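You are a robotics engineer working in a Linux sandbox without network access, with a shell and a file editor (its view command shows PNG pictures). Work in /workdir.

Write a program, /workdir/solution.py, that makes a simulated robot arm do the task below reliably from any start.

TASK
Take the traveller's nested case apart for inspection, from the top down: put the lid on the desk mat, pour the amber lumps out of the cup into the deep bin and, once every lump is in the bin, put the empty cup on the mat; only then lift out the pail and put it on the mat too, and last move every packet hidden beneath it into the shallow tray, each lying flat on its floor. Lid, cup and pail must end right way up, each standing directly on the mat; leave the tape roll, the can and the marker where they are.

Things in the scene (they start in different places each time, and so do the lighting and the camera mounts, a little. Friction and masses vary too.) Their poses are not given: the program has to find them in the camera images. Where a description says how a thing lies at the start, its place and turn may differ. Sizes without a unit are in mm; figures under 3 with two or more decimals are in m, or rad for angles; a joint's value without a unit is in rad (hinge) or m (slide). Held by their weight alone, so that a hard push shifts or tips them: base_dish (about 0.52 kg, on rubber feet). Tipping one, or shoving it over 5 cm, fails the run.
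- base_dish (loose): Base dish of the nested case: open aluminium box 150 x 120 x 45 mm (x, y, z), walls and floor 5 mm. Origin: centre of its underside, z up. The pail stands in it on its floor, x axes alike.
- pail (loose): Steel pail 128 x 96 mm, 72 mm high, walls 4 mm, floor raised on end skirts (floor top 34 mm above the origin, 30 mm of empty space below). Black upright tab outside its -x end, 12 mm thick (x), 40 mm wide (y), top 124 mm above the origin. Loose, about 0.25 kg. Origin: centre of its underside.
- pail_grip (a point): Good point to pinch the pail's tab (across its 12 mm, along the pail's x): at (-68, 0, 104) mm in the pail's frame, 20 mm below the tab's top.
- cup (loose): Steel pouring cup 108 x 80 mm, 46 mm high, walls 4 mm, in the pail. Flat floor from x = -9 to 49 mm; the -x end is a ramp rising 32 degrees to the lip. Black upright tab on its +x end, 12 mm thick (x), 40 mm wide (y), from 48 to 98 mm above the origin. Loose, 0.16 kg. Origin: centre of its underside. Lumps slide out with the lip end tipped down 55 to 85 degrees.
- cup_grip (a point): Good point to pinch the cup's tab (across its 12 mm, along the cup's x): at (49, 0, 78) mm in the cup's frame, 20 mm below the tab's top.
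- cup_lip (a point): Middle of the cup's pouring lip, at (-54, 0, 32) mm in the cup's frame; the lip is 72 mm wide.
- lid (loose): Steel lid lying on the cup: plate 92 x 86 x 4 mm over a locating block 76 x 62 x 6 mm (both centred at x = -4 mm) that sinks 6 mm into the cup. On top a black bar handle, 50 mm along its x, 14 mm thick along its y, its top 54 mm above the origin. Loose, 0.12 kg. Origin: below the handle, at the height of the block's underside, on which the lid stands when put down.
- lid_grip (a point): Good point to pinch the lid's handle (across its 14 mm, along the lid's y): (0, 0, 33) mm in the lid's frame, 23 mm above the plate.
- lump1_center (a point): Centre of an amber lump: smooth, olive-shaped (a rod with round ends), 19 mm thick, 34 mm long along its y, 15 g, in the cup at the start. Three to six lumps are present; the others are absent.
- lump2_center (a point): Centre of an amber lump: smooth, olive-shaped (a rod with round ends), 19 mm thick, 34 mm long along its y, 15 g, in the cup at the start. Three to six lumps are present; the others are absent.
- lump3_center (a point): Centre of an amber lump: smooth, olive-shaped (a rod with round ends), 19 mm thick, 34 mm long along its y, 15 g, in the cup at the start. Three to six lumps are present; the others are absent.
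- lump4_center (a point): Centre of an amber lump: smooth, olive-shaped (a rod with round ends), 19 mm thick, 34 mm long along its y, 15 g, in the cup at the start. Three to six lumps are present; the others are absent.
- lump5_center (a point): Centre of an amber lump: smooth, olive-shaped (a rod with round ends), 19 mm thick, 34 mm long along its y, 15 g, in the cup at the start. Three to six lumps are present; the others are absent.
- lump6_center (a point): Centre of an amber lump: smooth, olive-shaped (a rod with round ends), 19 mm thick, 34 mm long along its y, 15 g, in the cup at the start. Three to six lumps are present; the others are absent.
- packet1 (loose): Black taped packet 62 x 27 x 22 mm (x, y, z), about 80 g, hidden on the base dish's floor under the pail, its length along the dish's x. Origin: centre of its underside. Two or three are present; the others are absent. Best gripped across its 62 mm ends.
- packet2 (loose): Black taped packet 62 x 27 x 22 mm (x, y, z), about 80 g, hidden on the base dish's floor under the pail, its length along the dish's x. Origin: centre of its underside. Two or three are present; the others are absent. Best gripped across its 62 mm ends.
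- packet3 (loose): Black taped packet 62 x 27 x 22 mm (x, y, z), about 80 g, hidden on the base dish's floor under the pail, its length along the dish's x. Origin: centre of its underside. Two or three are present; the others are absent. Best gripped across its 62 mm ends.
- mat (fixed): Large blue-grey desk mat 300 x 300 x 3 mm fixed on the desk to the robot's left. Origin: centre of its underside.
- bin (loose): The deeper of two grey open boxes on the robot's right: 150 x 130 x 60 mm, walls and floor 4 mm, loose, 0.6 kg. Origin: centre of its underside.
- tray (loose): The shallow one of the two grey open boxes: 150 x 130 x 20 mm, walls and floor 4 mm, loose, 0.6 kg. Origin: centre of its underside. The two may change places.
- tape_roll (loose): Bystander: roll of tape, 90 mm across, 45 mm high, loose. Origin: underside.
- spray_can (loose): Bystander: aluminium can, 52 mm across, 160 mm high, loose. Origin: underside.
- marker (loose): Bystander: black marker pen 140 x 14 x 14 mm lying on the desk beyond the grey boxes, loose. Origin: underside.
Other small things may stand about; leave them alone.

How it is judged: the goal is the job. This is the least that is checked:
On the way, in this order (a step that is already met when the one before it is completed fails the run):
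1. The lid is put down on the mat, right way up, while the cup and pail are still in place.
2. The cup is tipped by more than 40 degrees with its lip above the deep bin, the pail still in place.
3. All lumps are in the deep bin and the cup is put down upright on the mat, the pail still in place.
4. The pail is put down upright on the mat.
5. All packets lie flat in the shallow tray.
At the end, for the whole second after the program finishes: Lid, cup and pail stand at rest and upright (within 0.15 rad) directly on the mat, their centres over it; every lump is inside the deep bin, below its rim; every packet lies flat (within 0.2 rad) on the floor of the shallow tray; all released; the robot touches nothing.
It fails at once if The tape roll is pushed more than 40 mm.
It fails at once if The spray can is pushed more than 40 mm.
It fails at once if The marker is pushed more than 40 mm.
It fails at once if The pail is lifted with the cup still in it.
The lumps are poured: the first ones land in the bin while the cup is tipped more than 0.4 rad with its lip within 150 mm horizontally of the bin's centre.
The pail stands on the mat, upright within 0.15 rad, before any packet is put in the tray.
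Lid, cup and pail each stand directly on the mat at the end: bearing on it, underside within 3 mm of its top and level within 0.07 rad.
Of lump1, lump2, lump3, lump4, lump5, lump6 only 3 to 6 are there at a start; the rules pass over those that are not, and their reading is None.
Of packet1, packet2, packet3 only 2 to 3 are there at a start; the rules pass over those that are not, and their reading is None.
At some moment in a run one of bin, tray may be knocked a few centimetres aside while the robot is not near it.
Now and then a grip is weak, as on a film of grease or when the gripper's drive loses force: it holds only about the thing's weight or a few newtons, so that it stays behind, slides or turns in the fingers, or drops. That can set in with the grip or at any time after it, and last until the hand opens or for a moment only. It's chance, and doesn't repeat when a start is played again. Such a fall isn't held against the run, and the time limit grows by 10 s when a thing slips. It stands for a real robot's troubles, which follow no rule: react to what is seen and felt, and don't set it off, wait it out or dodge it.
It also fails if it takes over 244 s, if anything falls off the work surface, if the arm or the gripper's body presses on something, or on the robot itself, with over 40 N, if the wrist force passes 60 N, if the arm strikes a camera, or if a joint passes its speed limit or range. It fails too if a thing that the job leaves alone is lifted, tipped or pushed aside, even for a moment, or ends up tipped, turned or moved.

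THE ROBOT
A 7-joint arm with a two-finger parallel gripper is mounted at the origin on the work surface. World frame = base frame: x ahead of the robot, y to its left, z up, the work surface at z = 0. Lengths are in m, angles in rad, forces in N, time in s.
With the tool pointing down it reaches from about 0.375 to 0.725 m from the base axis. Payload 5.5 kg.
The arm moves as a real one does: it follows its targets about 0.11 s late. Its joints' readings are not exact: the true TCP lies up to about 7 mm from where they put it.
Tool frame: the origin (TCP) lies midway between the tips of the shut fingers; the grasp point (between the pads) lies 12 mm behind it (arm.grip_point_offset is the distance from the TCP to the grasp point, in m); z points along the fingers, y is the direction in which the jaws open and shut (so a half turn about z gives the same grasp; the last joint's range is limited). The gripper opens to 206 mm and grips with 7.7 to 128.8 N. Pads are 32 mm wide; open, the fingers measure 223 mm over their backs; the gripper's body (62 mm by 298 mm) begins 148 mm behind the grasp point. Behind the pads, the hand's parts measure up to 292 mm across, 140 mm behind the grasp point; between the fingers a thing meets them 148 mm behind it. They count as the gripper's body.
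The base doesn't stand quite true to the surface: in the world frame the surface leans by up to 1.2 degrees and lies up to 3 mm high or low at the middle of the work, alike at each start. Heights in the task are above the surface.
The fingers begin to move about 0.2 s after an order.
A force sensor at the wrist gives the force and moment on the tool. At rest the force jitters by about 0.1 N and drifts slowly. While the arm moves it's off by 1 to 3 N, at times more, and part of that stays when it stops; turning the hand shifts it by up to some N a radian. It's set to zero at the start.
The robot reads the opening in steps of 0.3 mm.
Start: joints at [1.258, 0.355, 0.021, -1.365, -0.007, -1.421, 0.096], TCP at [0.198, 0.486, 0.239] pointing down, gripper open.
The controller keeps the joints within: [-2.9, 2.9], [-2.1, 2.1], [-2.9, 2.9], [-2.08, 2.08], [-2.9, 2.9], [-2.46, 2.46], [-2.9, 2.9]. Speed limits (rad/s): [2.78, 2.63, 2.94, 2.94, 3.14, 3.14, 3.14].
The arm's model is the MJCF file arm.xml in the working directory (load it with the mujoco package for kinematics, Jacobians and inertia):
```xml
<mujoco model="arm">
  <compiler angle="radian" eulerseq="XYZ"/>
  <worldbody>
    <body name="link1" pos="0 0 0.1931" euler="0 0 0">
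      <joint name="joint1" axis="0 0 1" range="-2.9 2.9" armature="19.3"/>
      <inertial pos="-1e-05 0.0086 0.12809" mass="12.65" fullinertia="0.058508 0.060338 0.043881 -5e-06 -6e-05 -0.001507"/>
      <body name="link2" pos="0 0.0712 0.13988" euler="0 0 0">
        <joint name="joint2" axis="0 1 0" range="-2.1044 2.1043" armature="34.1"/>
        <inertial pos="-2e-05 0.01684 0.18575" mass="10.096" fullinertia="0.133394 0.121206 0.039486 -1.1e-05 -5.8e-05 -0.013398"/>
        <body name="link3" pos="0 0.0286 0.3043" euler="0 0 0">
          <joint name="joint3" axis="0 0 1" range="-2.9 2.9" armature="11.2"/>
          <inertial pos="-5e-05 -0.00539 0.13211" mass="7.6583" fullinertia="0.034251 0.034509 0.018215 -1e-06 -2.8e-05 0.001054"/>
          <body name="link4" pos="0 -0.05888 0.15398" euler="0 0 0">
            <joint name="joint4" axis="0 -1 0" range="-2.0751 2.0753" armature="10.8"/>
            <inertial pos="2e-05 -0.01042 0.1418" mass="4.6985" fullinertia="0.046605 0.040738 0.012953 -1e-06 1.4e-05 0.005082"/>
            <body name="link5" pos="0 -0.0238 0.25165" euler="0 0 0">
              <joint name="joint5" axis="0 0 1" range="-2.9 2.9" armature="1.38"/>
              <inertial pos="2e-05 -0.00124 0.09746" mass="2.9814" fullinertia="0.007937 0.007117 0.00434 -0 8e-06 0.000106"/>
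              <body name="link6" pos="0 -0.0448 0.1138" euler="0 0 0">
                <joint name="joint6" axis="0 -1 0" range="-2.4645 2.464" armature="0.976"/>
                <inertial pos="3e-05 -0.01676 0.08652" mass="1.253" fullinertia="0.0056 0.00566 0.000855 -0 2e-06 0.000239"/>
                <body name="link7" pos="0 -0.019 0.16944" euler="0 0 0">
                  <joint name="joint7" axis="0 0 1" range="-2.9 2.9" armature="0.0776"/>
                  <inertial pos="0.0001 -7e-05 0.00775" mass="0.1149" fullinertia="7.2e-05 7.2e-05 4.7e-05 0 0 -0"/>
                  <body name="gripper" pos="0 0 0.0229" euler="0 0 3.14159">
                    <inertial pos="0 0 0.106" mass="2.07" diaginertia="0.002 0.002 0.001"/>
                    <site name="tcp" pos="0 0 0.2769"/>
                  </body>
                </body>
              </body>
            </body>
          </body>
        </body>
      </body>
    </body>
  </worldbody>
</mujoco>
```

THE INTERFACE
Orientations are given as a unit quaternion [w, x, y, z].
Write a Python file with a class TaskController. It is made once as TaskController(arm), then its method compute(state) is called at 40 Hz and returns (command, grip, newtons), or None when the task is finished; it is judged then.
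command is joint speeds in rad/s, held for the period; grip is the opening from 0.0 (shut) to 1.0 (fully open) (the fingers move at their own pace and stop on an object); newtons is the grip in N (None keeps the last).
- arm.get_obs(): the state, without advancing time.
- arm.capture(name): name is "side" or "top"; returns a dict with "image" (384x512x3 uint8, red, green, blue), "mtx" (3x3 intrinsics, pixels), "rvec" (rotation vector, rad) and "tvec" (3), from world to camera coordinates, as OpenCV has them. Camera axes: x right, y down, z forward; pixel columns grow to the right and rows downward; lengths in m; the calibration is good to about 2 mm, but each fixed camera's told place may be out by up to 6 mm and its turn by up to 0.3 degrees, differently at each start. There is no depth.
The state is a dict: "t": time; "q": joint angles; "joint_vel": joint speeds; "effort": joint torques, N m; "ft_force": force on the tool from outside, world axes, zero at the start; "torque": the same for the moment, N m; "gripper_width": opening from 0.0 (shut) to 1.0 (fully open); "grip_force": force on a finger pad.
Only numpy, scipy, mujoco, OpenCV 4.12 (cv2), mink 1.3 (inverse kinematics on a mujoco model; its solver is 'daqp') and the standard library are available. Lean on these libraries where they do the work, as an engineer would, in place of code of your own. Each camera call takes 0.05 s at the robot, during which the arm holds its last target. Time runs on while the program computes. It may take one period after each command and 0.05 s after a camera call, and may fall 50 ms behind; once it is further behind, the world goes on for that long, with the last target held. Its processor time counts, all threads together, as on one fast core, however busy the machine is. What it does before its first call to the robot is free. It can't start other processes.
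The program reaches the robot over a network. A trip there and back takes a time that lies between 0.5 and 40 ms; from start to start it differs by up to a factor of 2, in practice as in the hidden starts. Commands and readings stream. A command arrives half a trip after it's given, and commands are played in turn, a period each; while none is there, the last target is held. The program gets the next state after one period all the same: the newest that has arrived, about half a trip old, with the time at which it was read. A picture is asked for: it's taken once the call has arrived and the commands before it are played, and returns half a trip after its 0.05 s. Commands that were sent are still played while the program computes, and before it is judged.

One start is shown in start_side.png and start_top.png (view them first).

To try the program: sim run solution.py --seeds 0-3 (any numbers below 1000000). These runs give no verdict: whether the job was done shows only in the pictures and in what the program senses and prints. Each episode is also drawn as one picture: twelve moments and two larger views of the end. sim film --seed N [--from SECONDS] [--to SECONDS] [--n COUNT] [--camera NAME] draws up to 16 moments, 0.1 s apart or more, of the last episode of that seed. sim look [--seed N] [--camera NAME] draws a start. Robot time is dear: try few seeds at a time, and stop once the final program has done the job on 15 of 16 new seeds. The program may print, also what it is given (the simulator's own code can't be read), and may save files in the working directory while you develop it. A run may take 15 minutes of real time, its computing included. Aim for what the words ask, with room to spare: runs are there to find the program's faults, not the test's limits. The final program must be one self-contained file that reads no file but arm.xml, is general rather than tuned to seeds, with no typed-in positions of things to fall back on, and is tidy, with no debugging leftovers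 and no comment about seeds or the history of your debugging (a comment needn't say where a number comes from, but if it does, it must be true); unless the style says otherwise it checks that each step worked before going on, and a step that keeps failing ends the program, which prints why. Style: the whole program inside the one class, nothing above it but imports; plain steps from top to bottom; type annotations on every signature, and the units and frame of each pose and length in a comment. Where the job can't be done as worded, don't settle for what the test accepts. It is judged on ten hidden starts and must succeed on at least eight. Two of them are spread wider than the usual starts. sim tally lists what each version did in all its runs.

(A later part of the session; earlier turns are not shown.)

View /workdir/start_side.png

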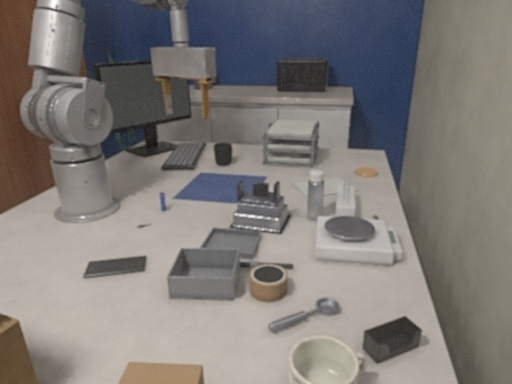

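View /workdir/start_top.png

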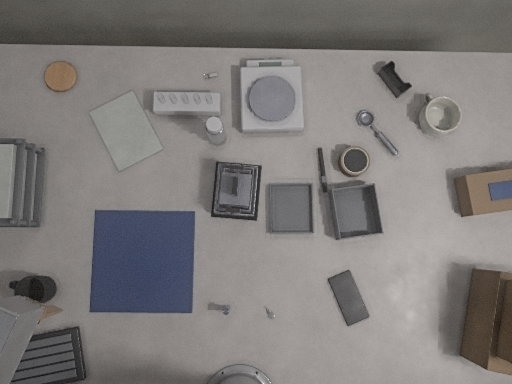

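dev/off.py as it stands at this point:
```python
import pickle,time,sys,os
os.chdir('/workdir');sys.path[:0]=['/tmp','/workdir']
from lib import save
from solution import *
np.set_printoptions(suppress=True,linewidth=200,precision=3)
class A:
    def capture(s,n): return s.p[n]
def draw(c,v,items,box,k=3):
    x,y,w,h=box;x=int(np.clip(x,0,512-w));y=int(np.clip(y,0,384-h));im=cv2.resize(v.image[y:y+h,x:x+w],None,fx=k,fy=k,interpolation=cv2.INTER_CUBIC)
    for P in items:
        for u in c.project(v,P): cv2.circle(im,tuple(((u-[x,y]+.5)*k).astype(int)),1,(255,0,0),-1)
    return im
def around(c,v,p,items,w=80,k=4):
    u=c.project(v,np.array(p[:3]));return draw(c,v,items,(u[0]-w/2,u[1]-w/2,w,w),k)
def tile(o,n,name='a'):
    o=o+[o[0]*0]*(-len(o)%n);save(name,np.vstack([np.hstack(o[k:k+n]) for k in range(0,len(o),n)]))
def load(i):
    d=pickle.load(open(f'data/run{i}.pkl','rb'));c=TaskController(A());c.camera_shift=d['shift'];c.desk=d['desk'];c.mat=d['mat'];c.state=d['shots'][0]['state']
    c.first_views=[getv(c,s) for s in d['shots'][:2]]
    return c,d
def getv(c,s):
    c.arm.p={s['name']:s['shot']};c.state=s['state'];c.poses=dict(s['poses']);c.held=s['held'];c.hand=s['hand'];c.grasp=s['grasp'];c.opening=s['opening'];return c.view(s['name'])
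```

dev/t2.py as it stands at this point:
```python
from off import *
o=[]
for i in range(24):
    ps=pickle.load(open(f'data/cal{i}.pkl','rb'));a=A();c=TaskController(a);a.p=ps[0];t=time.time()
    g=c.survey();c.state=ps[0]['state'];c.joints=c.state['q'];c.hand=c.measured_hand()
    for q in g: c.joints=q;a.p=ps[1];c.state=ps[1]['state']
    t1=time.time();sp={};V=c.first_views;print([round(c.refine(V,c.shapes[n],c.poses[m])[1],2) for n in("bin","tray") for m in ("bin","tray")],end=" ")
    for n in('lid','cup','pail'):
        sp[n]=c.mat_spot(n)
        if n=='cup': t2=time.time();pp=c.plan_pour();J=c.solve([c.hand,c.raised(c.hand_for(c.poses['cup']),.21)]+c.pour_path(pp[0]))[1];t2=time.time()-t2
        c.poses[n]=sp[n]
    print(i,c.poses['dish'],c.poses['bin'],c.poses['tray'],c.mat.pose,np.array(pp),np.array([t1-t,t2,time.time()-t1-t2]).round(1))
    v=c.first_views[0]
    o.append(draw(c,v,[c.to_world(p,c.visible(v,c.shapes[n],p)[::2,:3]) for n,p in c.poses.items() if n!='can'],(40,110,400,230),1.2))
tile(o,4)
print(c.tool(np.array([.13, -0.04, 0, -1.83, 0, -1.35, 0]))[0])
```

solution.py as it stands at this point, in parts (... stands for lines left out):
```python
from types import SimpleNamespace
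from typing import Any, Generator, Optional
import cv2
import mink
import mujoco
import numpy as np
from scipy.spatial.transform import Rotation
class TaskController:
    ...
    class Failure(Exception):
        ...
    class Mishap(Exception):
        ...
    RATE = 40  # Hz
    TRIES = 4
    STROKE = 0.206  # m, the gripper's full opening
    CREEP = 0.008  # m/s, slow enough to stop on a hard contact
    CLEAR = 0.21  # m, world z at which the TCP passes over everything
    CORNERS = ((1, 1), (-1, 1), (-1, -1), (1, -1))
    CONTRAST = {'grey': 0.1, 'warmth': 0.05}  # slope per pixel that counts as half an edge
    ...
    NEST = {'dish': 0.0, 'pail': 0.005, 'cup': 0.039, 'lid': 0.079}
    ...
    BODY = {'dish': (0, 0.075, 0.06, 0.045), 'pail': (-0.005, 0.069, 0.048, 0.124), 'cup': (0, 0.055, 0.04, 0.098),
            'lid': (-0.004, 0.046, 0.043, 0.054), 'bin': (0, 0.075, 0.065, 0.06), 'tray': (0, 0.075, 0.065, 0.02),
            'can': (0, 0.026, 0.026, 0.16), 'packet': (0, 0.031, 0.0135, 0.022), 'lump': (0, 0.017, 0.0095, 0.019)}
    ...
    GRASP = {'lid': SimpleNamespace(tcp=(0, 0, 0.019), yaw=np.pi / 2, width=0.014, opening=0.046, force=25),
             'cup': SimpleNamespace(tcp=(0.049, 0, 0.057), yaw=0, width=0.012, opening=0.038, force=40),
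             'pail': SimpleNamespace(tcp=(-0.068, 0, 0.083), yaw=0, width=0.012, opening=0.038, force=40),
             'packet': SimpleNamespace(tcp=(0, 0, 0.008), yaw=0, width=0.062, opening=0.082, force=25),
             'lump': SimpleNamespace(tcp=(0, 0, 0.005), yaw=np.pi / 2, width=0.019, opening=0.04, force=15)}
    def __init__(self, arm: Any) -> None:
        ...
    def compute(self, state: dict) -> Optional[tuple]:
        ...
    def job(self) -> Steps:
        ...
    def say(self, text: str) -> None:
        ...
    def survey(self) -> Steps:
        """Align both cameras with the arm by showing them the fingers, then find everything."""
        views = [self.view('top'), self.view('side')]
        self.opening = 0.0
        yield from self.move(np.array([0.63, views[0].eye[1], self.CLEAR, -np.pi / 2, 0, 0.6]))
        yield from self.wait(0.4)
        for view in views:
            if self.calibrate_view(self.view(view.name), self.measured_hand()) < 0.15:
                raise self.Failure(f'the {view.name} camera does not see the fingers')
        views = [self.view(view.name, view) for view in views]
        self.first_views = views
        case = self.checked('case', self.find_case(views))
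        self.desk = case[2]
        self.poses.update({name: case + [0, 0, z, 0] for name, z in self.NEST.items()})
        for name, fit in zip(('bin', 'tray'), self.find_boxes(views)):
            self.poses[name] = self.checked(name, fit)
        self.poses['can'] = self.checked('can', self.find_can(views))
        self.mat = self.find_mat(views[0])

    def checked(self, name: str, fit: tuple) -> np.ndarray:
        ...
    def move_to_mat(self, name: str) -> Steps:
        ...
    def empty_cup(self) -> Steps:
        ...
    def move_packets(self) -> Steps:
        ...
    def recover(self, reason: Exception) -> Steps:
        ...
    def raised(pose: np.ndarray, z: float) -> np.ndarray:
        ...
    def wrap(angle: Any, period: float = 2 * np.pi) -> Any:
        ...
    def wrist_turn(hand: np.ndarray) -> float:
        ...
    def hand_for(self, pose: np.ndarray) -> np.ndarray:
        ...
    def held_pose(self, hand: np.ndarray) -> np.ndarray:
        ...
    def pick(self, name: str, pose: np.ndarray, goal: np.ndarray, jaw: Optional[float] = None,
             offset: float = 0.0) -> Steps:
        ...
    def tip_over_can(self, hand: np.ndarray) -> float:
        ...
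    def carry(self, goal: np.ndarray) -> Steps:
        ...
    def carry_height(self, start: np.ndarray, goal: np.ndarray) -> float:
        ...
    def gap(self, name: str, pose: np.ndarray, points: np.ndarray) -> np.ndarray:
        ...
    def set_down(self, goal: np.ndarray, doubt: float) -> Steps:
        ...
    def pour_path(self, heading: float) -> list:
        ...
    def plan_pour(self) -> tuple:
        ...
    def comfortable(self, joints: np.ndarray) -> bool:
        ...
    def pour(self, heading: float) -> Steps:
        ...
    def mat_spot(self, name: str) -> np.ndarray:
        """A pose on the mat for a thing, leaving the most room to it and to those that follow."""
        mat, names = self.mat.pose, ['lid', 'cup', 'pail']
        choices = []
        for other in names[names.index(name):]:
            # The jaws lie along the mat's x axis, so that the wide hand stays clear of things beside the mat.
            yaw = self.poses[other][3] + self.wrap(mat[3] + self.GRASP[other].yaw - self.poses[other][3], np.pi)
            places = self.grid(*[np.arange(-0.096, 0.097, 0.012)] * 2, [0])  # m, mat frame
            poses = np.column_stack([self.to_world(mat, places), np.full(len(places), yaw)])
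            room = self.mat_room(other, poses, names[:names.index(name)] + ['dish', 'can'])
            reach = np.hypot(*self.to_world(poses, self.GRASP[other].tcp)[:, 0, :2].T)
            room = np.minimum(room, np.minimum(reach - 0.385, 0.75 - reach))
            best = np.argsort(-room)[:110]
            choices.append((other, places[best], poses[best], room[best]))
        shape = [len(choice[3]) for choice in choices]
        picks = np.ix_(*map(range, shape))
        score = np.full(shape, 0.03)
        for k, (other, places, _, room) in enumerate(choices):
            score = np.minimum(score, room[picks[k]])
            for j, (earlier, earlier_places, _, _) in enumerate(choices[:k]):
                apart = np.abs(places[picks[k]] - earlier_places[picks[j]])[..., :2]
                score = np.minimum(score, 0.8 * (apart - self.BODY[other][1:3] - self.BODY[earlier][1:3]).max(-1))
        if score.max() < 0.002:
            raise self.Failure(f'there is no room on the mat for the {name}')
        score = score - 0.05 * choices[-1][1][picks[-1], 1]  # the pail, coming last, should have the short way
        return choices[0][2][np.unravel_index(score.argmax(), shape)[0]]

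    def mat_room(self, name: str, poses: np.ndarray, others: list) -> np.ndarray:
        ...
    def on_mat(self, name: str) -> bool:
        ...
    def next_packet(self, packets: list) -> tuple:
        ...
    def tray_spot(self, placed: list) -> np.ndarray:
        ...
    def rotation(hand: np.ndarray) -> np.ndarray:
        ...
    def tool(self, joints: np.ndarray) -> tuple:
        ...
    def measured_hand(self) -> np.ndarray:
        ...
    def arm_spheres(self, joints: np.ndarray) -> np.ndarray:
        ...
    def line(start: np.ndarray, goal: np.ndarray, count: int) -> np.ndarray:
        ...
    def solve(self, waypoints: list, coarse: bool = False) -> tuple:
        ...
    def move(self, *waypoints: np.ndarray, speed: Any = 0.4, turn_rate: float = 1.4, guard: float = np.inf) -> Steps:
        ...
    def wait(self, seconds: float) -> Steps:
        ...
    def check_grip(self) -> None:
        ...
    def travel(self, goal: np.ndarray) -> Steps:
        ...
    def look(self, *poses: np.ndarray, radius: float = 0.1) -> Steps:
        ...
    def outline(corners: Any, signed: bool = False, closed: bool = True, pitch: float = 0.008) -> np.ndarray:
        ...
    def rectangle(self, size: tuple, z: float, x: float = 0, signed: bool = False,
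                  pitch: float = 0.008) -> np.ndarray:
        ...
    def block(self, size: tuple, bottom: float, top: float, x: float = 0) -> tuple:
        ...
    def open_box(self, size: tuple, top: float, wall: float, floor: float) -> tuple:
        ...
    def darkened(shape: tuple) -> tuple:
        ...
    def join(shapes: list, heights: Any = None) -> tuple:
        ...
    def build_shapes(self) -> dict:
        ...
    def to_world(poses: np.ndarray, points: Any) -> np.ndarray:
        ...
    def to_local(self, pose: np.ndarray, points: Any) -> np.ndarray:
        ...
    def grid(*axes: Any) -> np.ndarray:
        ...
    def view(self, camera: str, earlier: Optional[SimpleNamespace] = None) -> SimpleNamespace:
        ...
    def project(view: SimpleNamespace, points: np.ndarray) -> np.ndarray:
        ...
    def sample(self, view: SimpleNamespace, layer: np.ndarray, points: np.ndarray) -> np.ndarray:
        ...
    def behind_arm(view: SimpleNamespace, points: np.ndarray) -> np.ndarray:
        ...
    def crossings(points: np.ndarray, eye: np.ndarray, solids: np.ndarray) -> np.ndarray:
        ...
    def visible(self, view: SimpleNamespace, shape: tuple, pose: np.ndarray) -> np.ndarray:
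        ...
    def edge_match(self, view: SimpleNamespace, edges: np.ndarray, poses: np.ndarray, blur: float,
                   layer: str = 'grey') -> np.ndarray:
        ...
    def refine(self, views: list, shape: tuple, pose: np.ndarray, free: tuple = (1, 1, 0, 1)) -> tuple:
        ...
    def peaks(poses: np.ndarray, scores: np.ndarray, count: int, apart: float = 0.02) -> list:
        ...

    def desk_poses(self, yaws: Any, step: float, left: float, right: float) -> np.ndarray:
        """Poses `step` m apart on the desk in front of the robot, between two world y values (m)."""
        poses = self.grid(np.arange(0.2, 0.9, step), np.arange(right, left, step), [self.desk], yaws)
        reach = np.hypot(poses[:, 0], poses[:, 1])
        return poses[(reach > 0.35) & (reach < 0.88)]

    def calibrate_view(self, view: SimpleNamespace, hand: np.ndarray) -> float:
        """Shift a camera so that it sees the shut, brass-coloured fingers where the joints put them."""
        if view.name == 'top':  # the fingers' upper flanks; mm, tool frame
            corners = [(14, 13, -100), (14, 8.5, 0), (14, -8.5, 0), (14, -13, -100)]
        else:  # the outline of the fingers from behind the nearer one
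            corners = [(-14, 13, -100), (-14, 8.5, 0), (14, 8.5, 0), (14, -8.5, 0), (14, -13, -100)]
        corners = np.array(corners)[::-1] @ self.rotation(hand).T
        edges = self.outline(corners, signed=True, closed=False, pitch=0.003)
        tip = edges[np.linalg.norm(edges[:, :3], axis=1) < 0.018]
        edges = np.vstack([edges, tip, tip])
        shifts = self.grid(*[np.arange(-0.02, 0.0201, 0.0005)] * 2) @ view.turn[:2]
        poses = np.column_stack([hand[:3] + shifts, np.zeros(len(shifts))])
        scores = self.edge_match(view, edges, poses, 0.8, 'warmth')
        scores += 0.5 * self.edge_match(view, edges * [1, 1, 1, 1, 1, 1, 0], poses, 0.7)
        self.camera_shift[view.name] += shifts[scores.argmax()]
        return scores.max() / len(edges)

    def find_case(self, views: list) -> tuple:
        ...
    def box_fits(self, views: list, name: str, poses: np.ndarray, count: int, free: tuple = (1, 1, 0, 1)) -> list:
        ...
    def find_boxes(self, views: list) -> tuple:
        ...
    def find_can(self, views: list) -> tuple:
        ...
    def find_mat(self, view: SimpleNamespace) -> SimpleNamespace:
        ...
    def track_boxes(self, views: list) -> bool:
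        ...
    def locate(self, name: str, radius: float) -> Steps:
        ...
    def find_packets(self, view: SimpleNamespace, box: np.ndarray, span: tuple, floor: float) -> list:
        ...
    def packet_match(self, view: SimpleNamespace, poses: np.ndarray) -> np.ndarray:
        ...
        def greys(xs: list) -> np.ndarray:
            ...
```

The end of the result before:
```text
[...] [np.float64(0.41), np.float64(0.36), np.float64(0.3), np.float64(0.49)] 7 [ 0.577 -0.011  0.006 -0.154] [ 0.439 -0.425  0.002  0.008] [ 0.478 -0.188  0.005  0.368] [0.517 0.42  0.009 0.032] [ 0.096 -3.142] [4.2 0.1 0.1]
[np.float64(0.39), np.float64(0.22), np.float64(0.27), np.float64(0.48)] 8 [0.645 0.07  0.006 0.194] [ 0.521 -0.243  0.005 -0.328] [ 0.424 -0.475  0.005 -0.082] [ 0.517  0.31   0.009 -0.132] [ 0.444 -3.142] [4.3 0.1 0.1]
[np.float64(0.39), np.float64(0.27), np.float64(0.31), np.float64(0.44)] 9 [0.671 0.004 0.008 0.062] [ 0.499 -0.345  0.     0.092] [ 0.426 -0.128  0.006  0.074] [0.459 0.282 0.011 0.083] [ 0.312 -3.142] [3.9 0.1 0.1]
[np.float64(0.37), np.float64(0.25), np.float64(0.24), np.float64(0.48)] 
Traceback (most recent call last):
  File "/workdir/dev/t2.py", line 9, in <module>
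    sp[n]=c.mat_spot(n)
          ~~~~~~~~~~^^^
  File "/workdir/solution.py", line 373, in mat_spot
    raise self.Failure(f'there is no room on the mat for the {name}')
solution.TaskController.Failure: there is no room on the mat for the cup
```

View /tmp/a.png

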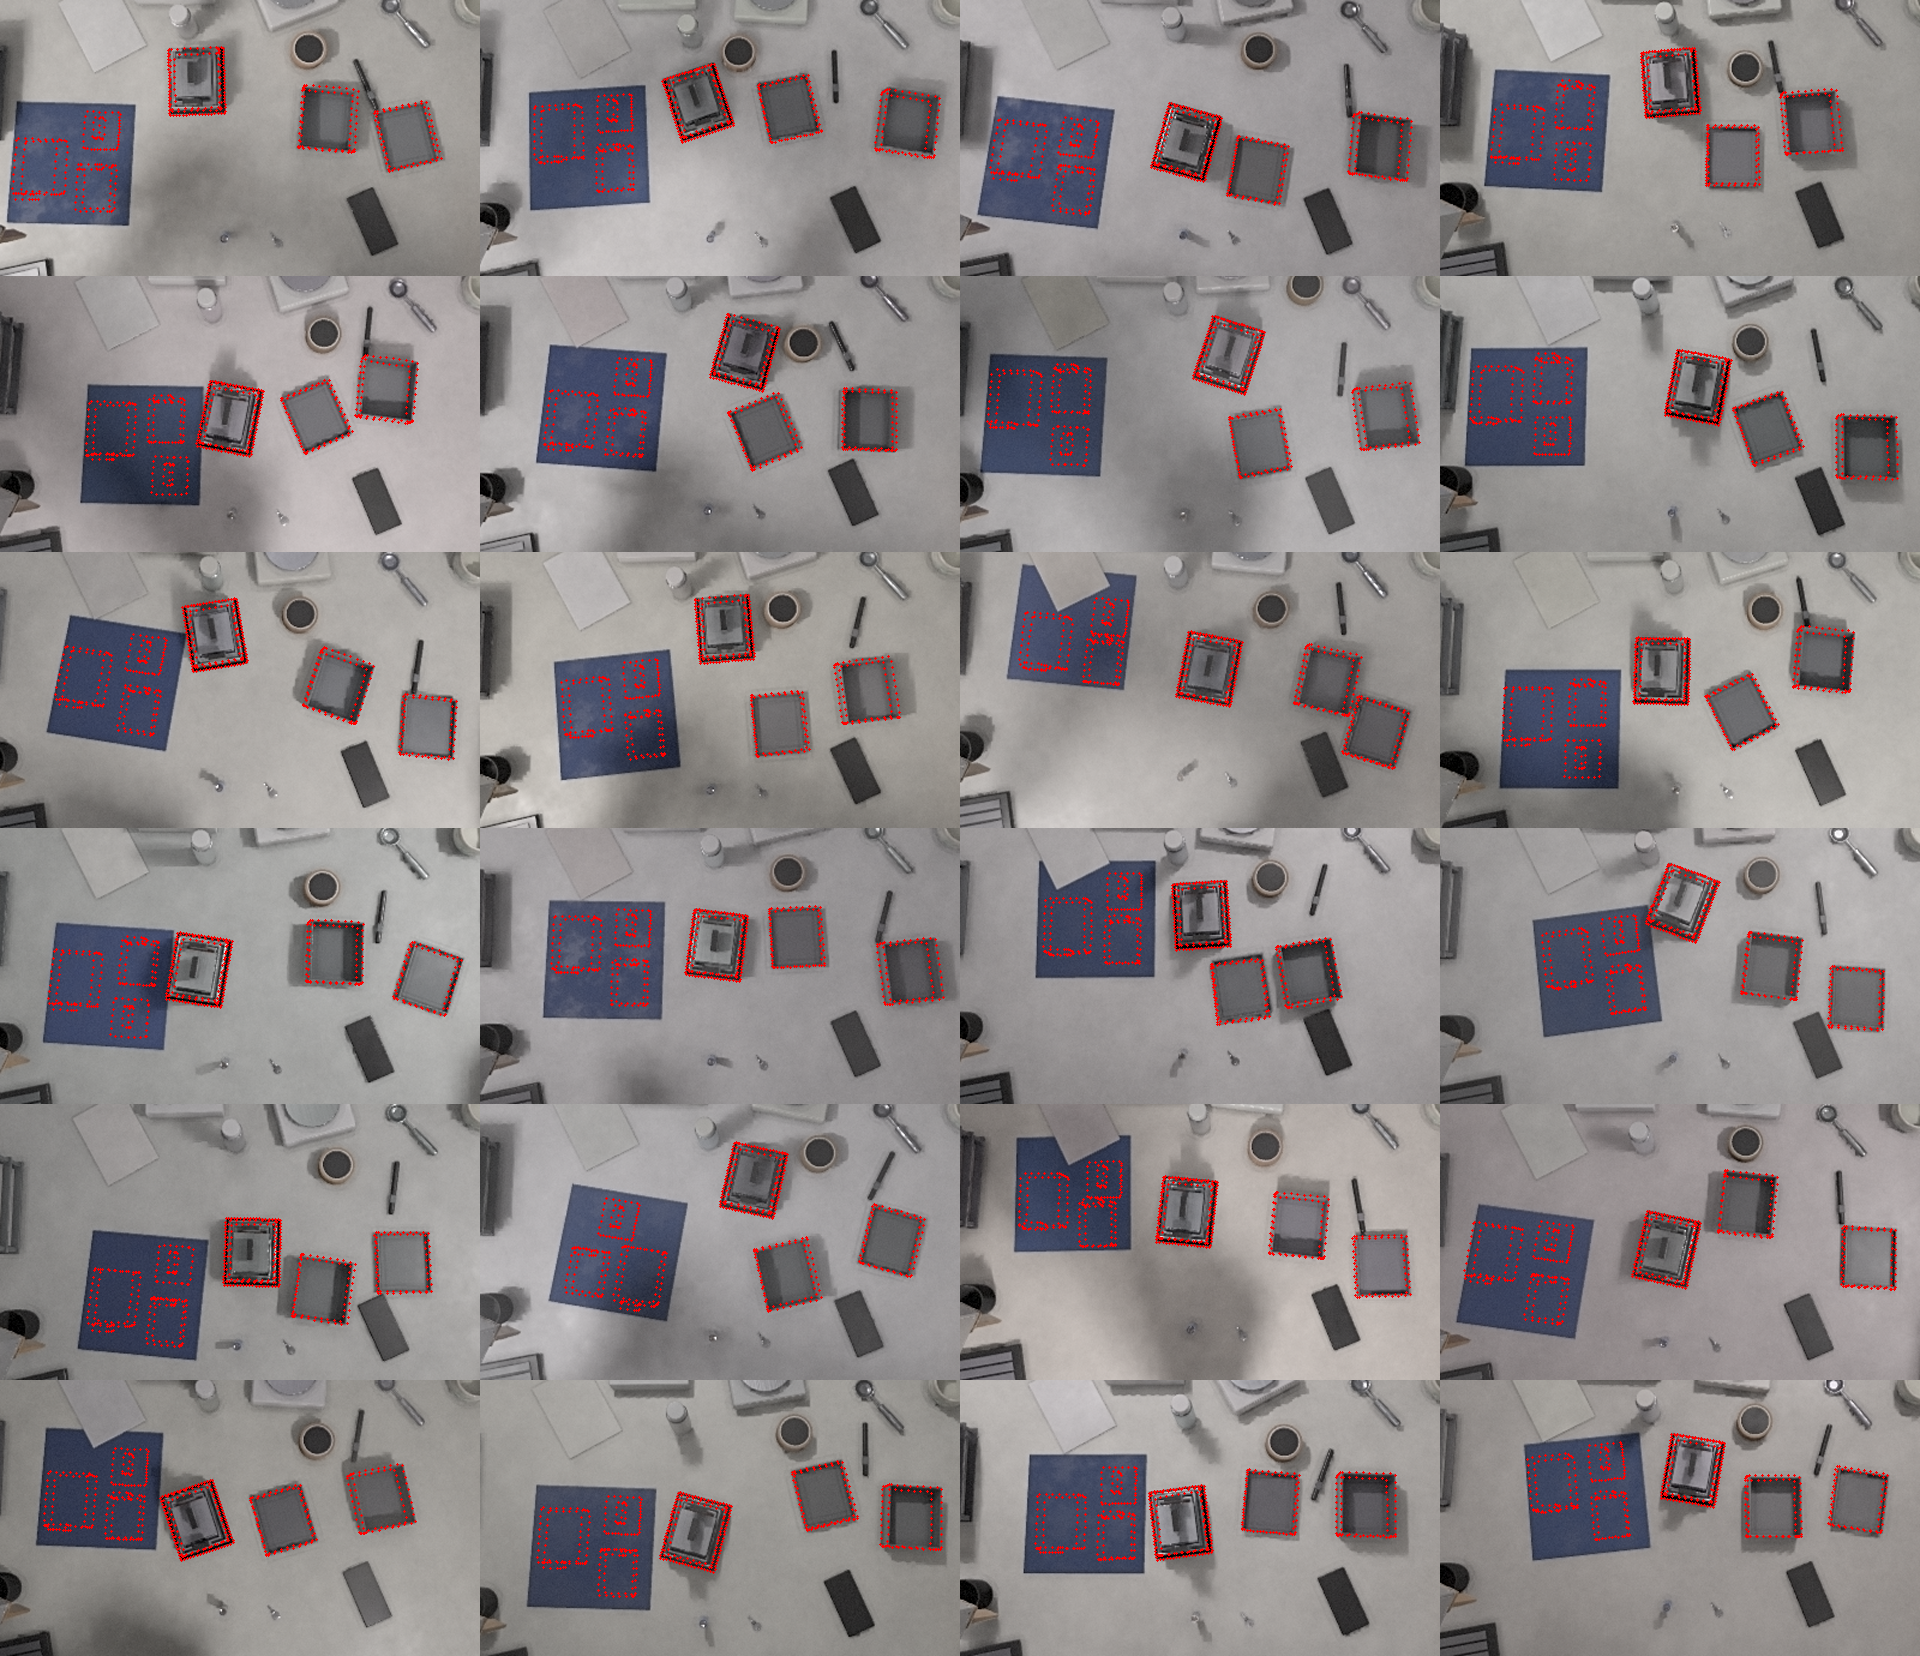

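```bash
cd /workdir; python - <<'E'
s=open('solution.py').read()
def rep(a,b):
    global s
    assert s.count(a)==1,(s.count(a),a);s=s.replace(a,b)
rep("room = np.minimum(room, np.minimum(reach - 0.385, 0.75 - reach))","room[(reach < 0.4) | (reach > (0.76 if other == 'lid' else 0.73))] = -1")
rep("score = score - 0.05 * choices[-1][1][picks[-1], 1]","score = score * (1 - 2 * choices[-1][1][picks[-1], 1])")
rep("np.arange(-0.096, 0.097, 0.012)","np.arange(-0.1, 0.101, 0.01)")
rep("best = np.argsort(-room)[:110]","best = np.argsort(-room)[:400:3]")
rep("""        if score.max() < 0.002:""","""        if score.max() < 0.001:""")
open('solution.py','w').write(s)
E
cd dev; cat > t3.py <<'E'
from off import *
import solution,inspect,textwrap
src=textwrap.dedent(inspect.getsource(TaskController.calibrate_view))
def var(w,w2,g,bl):
    s=src.replace("[(-14, 13, -100), (-14, 8.5, 0), (14, 8.5, 0), (14, -8.5, 0), (14, -13, -100)]",f"[(-{w2}, 13, -100), (-{w}, 8.5, 0), ({w}, 8.5, 0), ({w}, -8.5, 0), ({w2}, -13, -100)]").replace("0.5 * self",f"{g} * self").replace("0.8, 'w",f"{bl}, 'w").replace("0.02, 0.0201, 0.0005","0.02, 0.0201, 0.0007")
    g_=dict(vars(solution));exec(s,g_);return g_['calibrate_view']
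D=[]
for i in range(24):
    ps=pickle.load(open(f'data/cal{i}.pkl','rb'));a=A();c=TaskController(a);c.state=ps[1]['state'];c.hand=np.array([0,0,0,-1.57,0,0]);a.p=ps[1];h=c.measured_hand()
    for n in('top','side'):c.calibrate_view(c.view(n),h)
    sv=c.view('side');a.p=ps[0];c.state=ps[0]['state'];V=[c.view('top'),c.view('side')];p=c.find_case(V)[0];p[2]=.0019+.017*(p[0]-.42)-.0075*(p[1]-.08)+.001
    p=c.refine(V[:1],c.shapes['case'],p)[0];sh=c.grid(*[np.arange(-.008,.008,.0005)]*2)@V[1].turn[:2]
    sc=c.edge_match(V[1],c.visible(V[1],c.shapes['case'],p),p+np.c_[sh,sh[:,0]*0],.7)
    D.append((c,sv,h,c.camera_shift['side']+sh[sc.argmax()]))
for w,w2,g,bl in[(14,14,.5,.8),(14,14,0,.8),(13,13,.5,.8),(13,15,.5,.8),(13,15,0,.8),(14,16,.5,.8),(14,16,0,.8),(14,16,1.5,.8),(12,15,.5,.8),(13,15,1.5,.8)]:
    f=var(w,w2,g,bl);e=[];ss=[]
    for c,sv,h,t in D:
        c.camera_shift['side']=np.zeros(3);ss.append(f(c,c.view('side',sv),h));e.append(sv.turn[:2]@(c.camera_shift['side']-t)*1e3)
    e=np.array(e);print(w,w2,g,bl,e.mean(0),e.std(0),np.abs(e-e.mean(0)).max(0),np.mean(ss).round(2))
E
OMP_NUM_THREADS=1 python t3.py;  sed -i 's/print(\[round(\(.*\),2) for n in("bin/print([round(float(\1),2) for n in("bin/' t2.py;OMP_NUM_THREADS=1 python t2.py
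```

```text
14 14 0.5 0.8 [1.321 0.125] [2.139 1.411] [5.779 2.575] 0.68
14 14 0 0.8 [1.    0.212] [2.166 1.475] [6.1   3.687] 0.46
13 13 0.5 0.8 [0.533 0.008] [2.248 1.445] [6.567 3.192] 0.71
13 15 0.5 0.8 [ 0.825 -0.05 ] [2.136 1.523] [6.275 3.25 ] 0.7
13 15 0 0.8 [ 0.767 -0.167] [2.239 1.323] [6.333 3.367] 0.47
14 16 0.5 0.8 [ 1.758 -0.283] [2.149 1.281] [5.342 2.583] 0.67
14 16 0 0.8 [1.117 0.212] [2.207 1.585] [5.983 3.687] 0.45
14 16 1.5 0.8 [ 1.787 -0.342] [2.262 1.285] [5.313 2.642] 1.12
12 15 0.5 0.8 [ 0.3   -0.313] [2.145 1.574] [6.1   3.512] 0.71
13 15 1.5 0.8 [ 1.175 -0.225] [2.214 1.54 ] [5.925 3.175] 1.16
[0.46, 0.25, 0.36, 0.49] 0 [0.654 0.118 0.005 0.032] [ 0.553 -0.209  0.006 -0.088] [ 0.512 -0.409  0.007  0.206] [ 0.452  0.425  0.008 -0.028] [ 0.532 -3.142] [3.6 0.2 0.2]
[0.4, 0.37, 0.26, 0.52] 1 [0.612 0.073 0.007 0.302] [ 0.545 -0.452  0.006 -0.172] [ 0.592 -0.16   0.006  0.188] [0.505 0.352 0.01  0.046] [ 0.802 -3.142] [4.3 0.1 0.1]
[0.4, 0.3, 0.29, 0.52] 2 [ 0.497  0.042  0.005 -0.25 ] [ 0.49  -0.445  0.007 -0.118] [ 0.428 -0.141  0.003 -0.166] [ 0.443  0.392  0.008 -0.097] [ 0.75  -3.142] [4.3 0.1 0.2]
[0.31, 0.22, 0.25, 0.34] 3 [0.628 0.065 0.009 0.11 ] [ 0.531 -0.276  0.003  0.092] [ 0.439 -0.098  0.007 -0.016] [ 0.498  0.375  0.012 -0.023] [ 0.36  -3.142] [4.2 0.1 0.1]
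[0.37, 0.31, 0.27, 0.43] 4 [ 0.506  0.055  0.005 -0.178] [ 0.58  -0.336  0.001 -0.1  ] [ 0.514 -0.165  0.004  0.41 ] [0.436 0.272 0.009 0.   ] [-1.928  0.   ] [4.3 0.1 0.1]
[0.46, 0.41, 0.35, 0.53] 5 [ 0.66  -0.051  0.007 -0.28 ] [ 0.481 -0.35   0.003 -0.064] [ 0.459 -0.097  0.004  0.374] [ 0.525  0.311  0.01  -0.087] [ 0.22  -3.142] [4.2 0.2 0.1]
[0.41, 0.31, 0.28, 0.45] 6 [ 0.667 -0.064  0.009 -0.298] [ 0.513 -0.451  0.007  0.116] [ 0.446 -0.143  0.004  0.188] [ 0.51   0.4    0.012 -0.02 ] [ 0.702 -3.142] [3.7 0.1 0.1]
[0.41, 0.36, 0.3, 0.49] 7 [ 0.577 -0.011  0.006 -0.154] [ 0.439 -0.425  0.002  0.008] [ 0.478 -0.188  0.005  0.368] [0.517 0.42  0.009 0.032] [ 0.096 -3.142] [3.6 0.1 0.1]
[0.39, 0.22, 0.27, 0.48] 8 [0.645 0.07  0.006 0.194] [ 0.521 -0.243  0.005 -0.328] [ 0.424 -0.475  0.005 -0.082] [ 0.517  0.31   0.009 -0.132] [ 0.444 -3.142] [4.  0.2 0.1]
[0.39, 0.27, 0.31, 0.44] 9 [0.671 0.004 0.008 0.062] [ 0.499 -0.345  0.     0.092] [ 0.426 -0.128  0.006  0.074] [0.459 0.282 0.011 0.083] [ 0.312 -3.142] [4.2 0.1 0.2]
[0.37, 0.25, 0.24, 0.48] 10 [ 0.538 -0.017  0.007 -0.16 ] [ 0.516 -0.315  0.004 -0.202] [ 0.388 -0.444  0.    -0.28 ] [ 0.637  0.339  0.01  -0.068] [ 0.34  -3.142] [4.3 0.1 0.1]
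[0.37, 0.32, 0.24, 0.47] 11 [ 0.562  0.08   0.005 -0.022] [ 0.584 -0.33   0.003 -0.1  ] [ 0.457 -0.124  0.005  0.458] [0.416 0.336 0.008 0.   ] [ 0.978 -3.142] [4.4 0.1 0.2]
[0.38, 0.32, 0.29, 0.51] 12 [ 0.5    0.111  0.007 -0.148] [ 0.54  -0.226  0.003 -0.034] [ 0.48  -0.466  0.001 -0.334] [ 0.458  0.333  0.01  -0.058] [ 0.602 -3.142] [4.6 0.2 0.1]
[0.42, 0.33, 0.3, 0.56] 13 [ 0.557  0.031  0.006 -0.13 ] [ 0.482 -0.451  0.004  0.098] [ 0.574 -0.173  0.005  0.044] [ 0.523  0.317  0.009 -0.018] [ 0.62  -3.142] [4.7 0.2 0.1]
[0.37, 0.3, 0.3, 0.34] 14 [0.619 0.006 0.006 0.092] [ 0.478 -0.264  0.003  0.188] [ 0.439 -0.096  0.016  0.17 ] [0.603 0.273 0.009 0.03 ] [ 0.342 -3.142] [4.6 0.2 0.1]
[0.35, 0.25, 0.27, 0.44] 15 [ 0.664  0.03   0.008 -0.346] [ 0.501 -0.197  0.005 -0.112] [ 0.425 -0.414  0.002 -0.052] [0.485 0.244 0.011 0.155] [ 0.654 -3.142] [4.6 0.1 0.2]
[0.38, 0.33, 0.29, 0.5] 16 [ 0.498  0.004  0.007 -0.046] [ 0.402 -0.166  0.002 -0.184] [ 0.463 -0.371  0.002 -0.022] [ 0.398  0.28   0.01  -0.108] [-2.796  0.   ] [3.9 0.2 0.2]
[0.5, 0.28, 0.37, 0.55] 17 [ 0.66  -0.049  0.007 -0.202] [ 0.424 -0.134  0.005  0.242] [ 0.512 -0.398  0.007 -0.25 ] [ 0.471  0.287  0.01  -0.142] [ 1.048 -3.142] [3.5 0.1 0.2]
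[0.42, 0.21, 0.36, 0.49] 18 [ 0.562  0.066  0.003 -0.076] [ 0.531 -0.215  0.003 -0.1  ] [ 0.435 -0.428 -0.001  0.05 ] [0.603 0.363 0.006 0.043] [ 0.424 -3.142] [4.6 0.1 0.1]
[0.38, 0.3, 0.3, 0.53] 19 [ 0.498  0.039  0.006 -0.208] [ 0.61  -0.16   0.003 -0.124] [ 0.478 -0.472  0.004 -0.052] [ 0.444  0.392  0.009 -0.133] [ 1.042 -3.142] [4.1 0.1 0.1]
[0.39, 0.37, 0.21, 0.47] 20 [0.491 0.112 0.001 0.332] [ 0.542 -0.353  0.003  0.206] [ 0.491 -0.108  0.002  0.278] [ 0.571  0.357  0.004 -0.041] [ 0.832 -3.142] [4.4 0.1 0.2]
[0.43, 0.32, 0.28, 0.5] 21 [ 0.487  0.062  0.005 -0.274] [ 0.51  -0.474  0.006 -0.094] [ 0.571 -0.259  0.005  0.194] [ 0.455  0.318  0.009 -0.05 ] [ 0.726 -3.142] [3.9 0.1 0.1]
[0.38, 0.29, 0.3, 0.46] 22 [0.499 0.082 0.005 0.122] [ 0.535 -0.374  0.005 -0.046] [ 0.547 -0.144  0.006 -0.088] [0.524 0.32  0.009 0.   ] [ 0.872 -3.142] [3.4 0.1 0.1]
[0.36, 0.19, 0.27, 0.47] 23 [ 0.613 -0.014  0.009 -0.148] [ 0.521 -0.217  0.005  0.008] [ 0.544 -0.44   0.006 -0.13 ] [0.542 0.257 0.012 0.127] [ 0.602 -3.142] [4.4 0.1 0.2]
[ 0.342 -0.002  0.242]
```

```bash
cd /workdir/dev; cat > t3.py <<'E'
from off import *
R=[]
for i in range(24):
    ps=pickle.load(open(f'data/cal{i}.pkl','rb'));a=A();c=TaskController(a);c.state=ps[1]['state'];c.hand=np.array([0,0,0,-1.57,0,0]);a.p=ps[1];h=c.measured_hand()
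    for n in('top','side'):c.calibrate_view(c.view(n),h)
    v=c.view('top');dx=np.arange(-.015,.015,.0003);P=np.c_[h[:3]+dx[:,None]*[1,0,0],dx*0];r=[]
    for cs,lay,sg in (([(31,-40,-160),(31,40,-160)],'warmth',1),([(31,-140,-160),(31,140,-160)],'grey',0)):
        e=c.outline(np.array(cs)[::-1]@c.rotation(h).T,bool(sg),False,.004);s=c.edge_match(v,e,P,.7,lay);r+=[dx[s.argmax()]*1e3,s.max()/len(e),dx[s.argmin()]*1e3]
    a.p=ps[0];c.state=ps[0]['state'];V=[c.view('top'),c.view('side')];p=c.find_case(V)[0]
    p1=c.refine(V[:1],c.shapes['case'],p)[0];sh=c.grid(*[np.arange(-.008,.008,.0005)]*2)@V[1].turn[:2]
    sc=c.edge_match(V[1],c.visible(V[1],c.shapes['case'],p1),p1+np.c_[sh,sh[:,0]*0],.7)
    R.append(r+[sh[sc.argmax()][0]*1e3]);print(i,np.array(R[-1]))
E
OMP_NUM_THREADS=1 python t3.py
```

```text
0 [-2.7    0.289  6.6   -2.7    0.451 10.5   -1.454]
1 [ 4.8    0.302 14.7    4.8    0.33  14.7   -5.158]
2 [-2.4    0.272  9.    -2.4    0.487 10.8   -2.428]
3 [-3.3    0.313 12.6   -3.6    0.394  9.6   -0.485]
4 [-2.7    0.27   6.    -2.1    0.54  10.5   -1.922]
5 [-2.1    0.298 10.2   -2.4    0.451 14.7   -1.422]
6 [-2.7    0.201 10.2   -2.7    0.437 12.     0.414]
7 [-4.2    0.28   7.8   -4.2    0.385  6.6   -2.321]
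8 [-3.3    0.302  9.9   -3.     0.451  9.3    0.053]
9 [-3.6    0.331 10.5   -3.9    0.445 14.7    0.417]
10 [-2.7    0.256  8.4   -2.7    0.532 10.8    0.962]
11 [-2.4    0.326 11.7   -2.4    0.497 12.6    0.   ]
12 [-2.1    0.287  9.6   -2.4    0.475 14.4   -2.401]
13 [-4.2    0.268  7.8   -3.3    0.371  9.9   -1.509]
14 [-1.2    0.31  10.8   -1.2    0.393 14.7   -2.478]
15 [ 2.7    0.26  14.4    2.4    0.458 14.4   -6.101]
16 [-2.1    0.289  7.8   -1.8    0.482 10.8   -0.964]
17 [-1.5    0.235 11.1   -1.2    0.52   8.4    0.972]
18 [-2.7    0.343  6.6   -3.     0.407 12.    -2.925]
19 [-3.     0.277  8.7   -2.7    0.459 12.9    0.   ]
20 [-1.2    0.331 12.9   -3.     0.607 10.2    1.459]
21 [-3.6    0.284  9.6   -3.9    0.418 14.7   -1.895]
22 [-2.4    0.331  8.7   -2.7    0.478 14.1    0.486]
23 [-2.7    0.291  9.6   -2.7    0.314 10.8    1.018]
```

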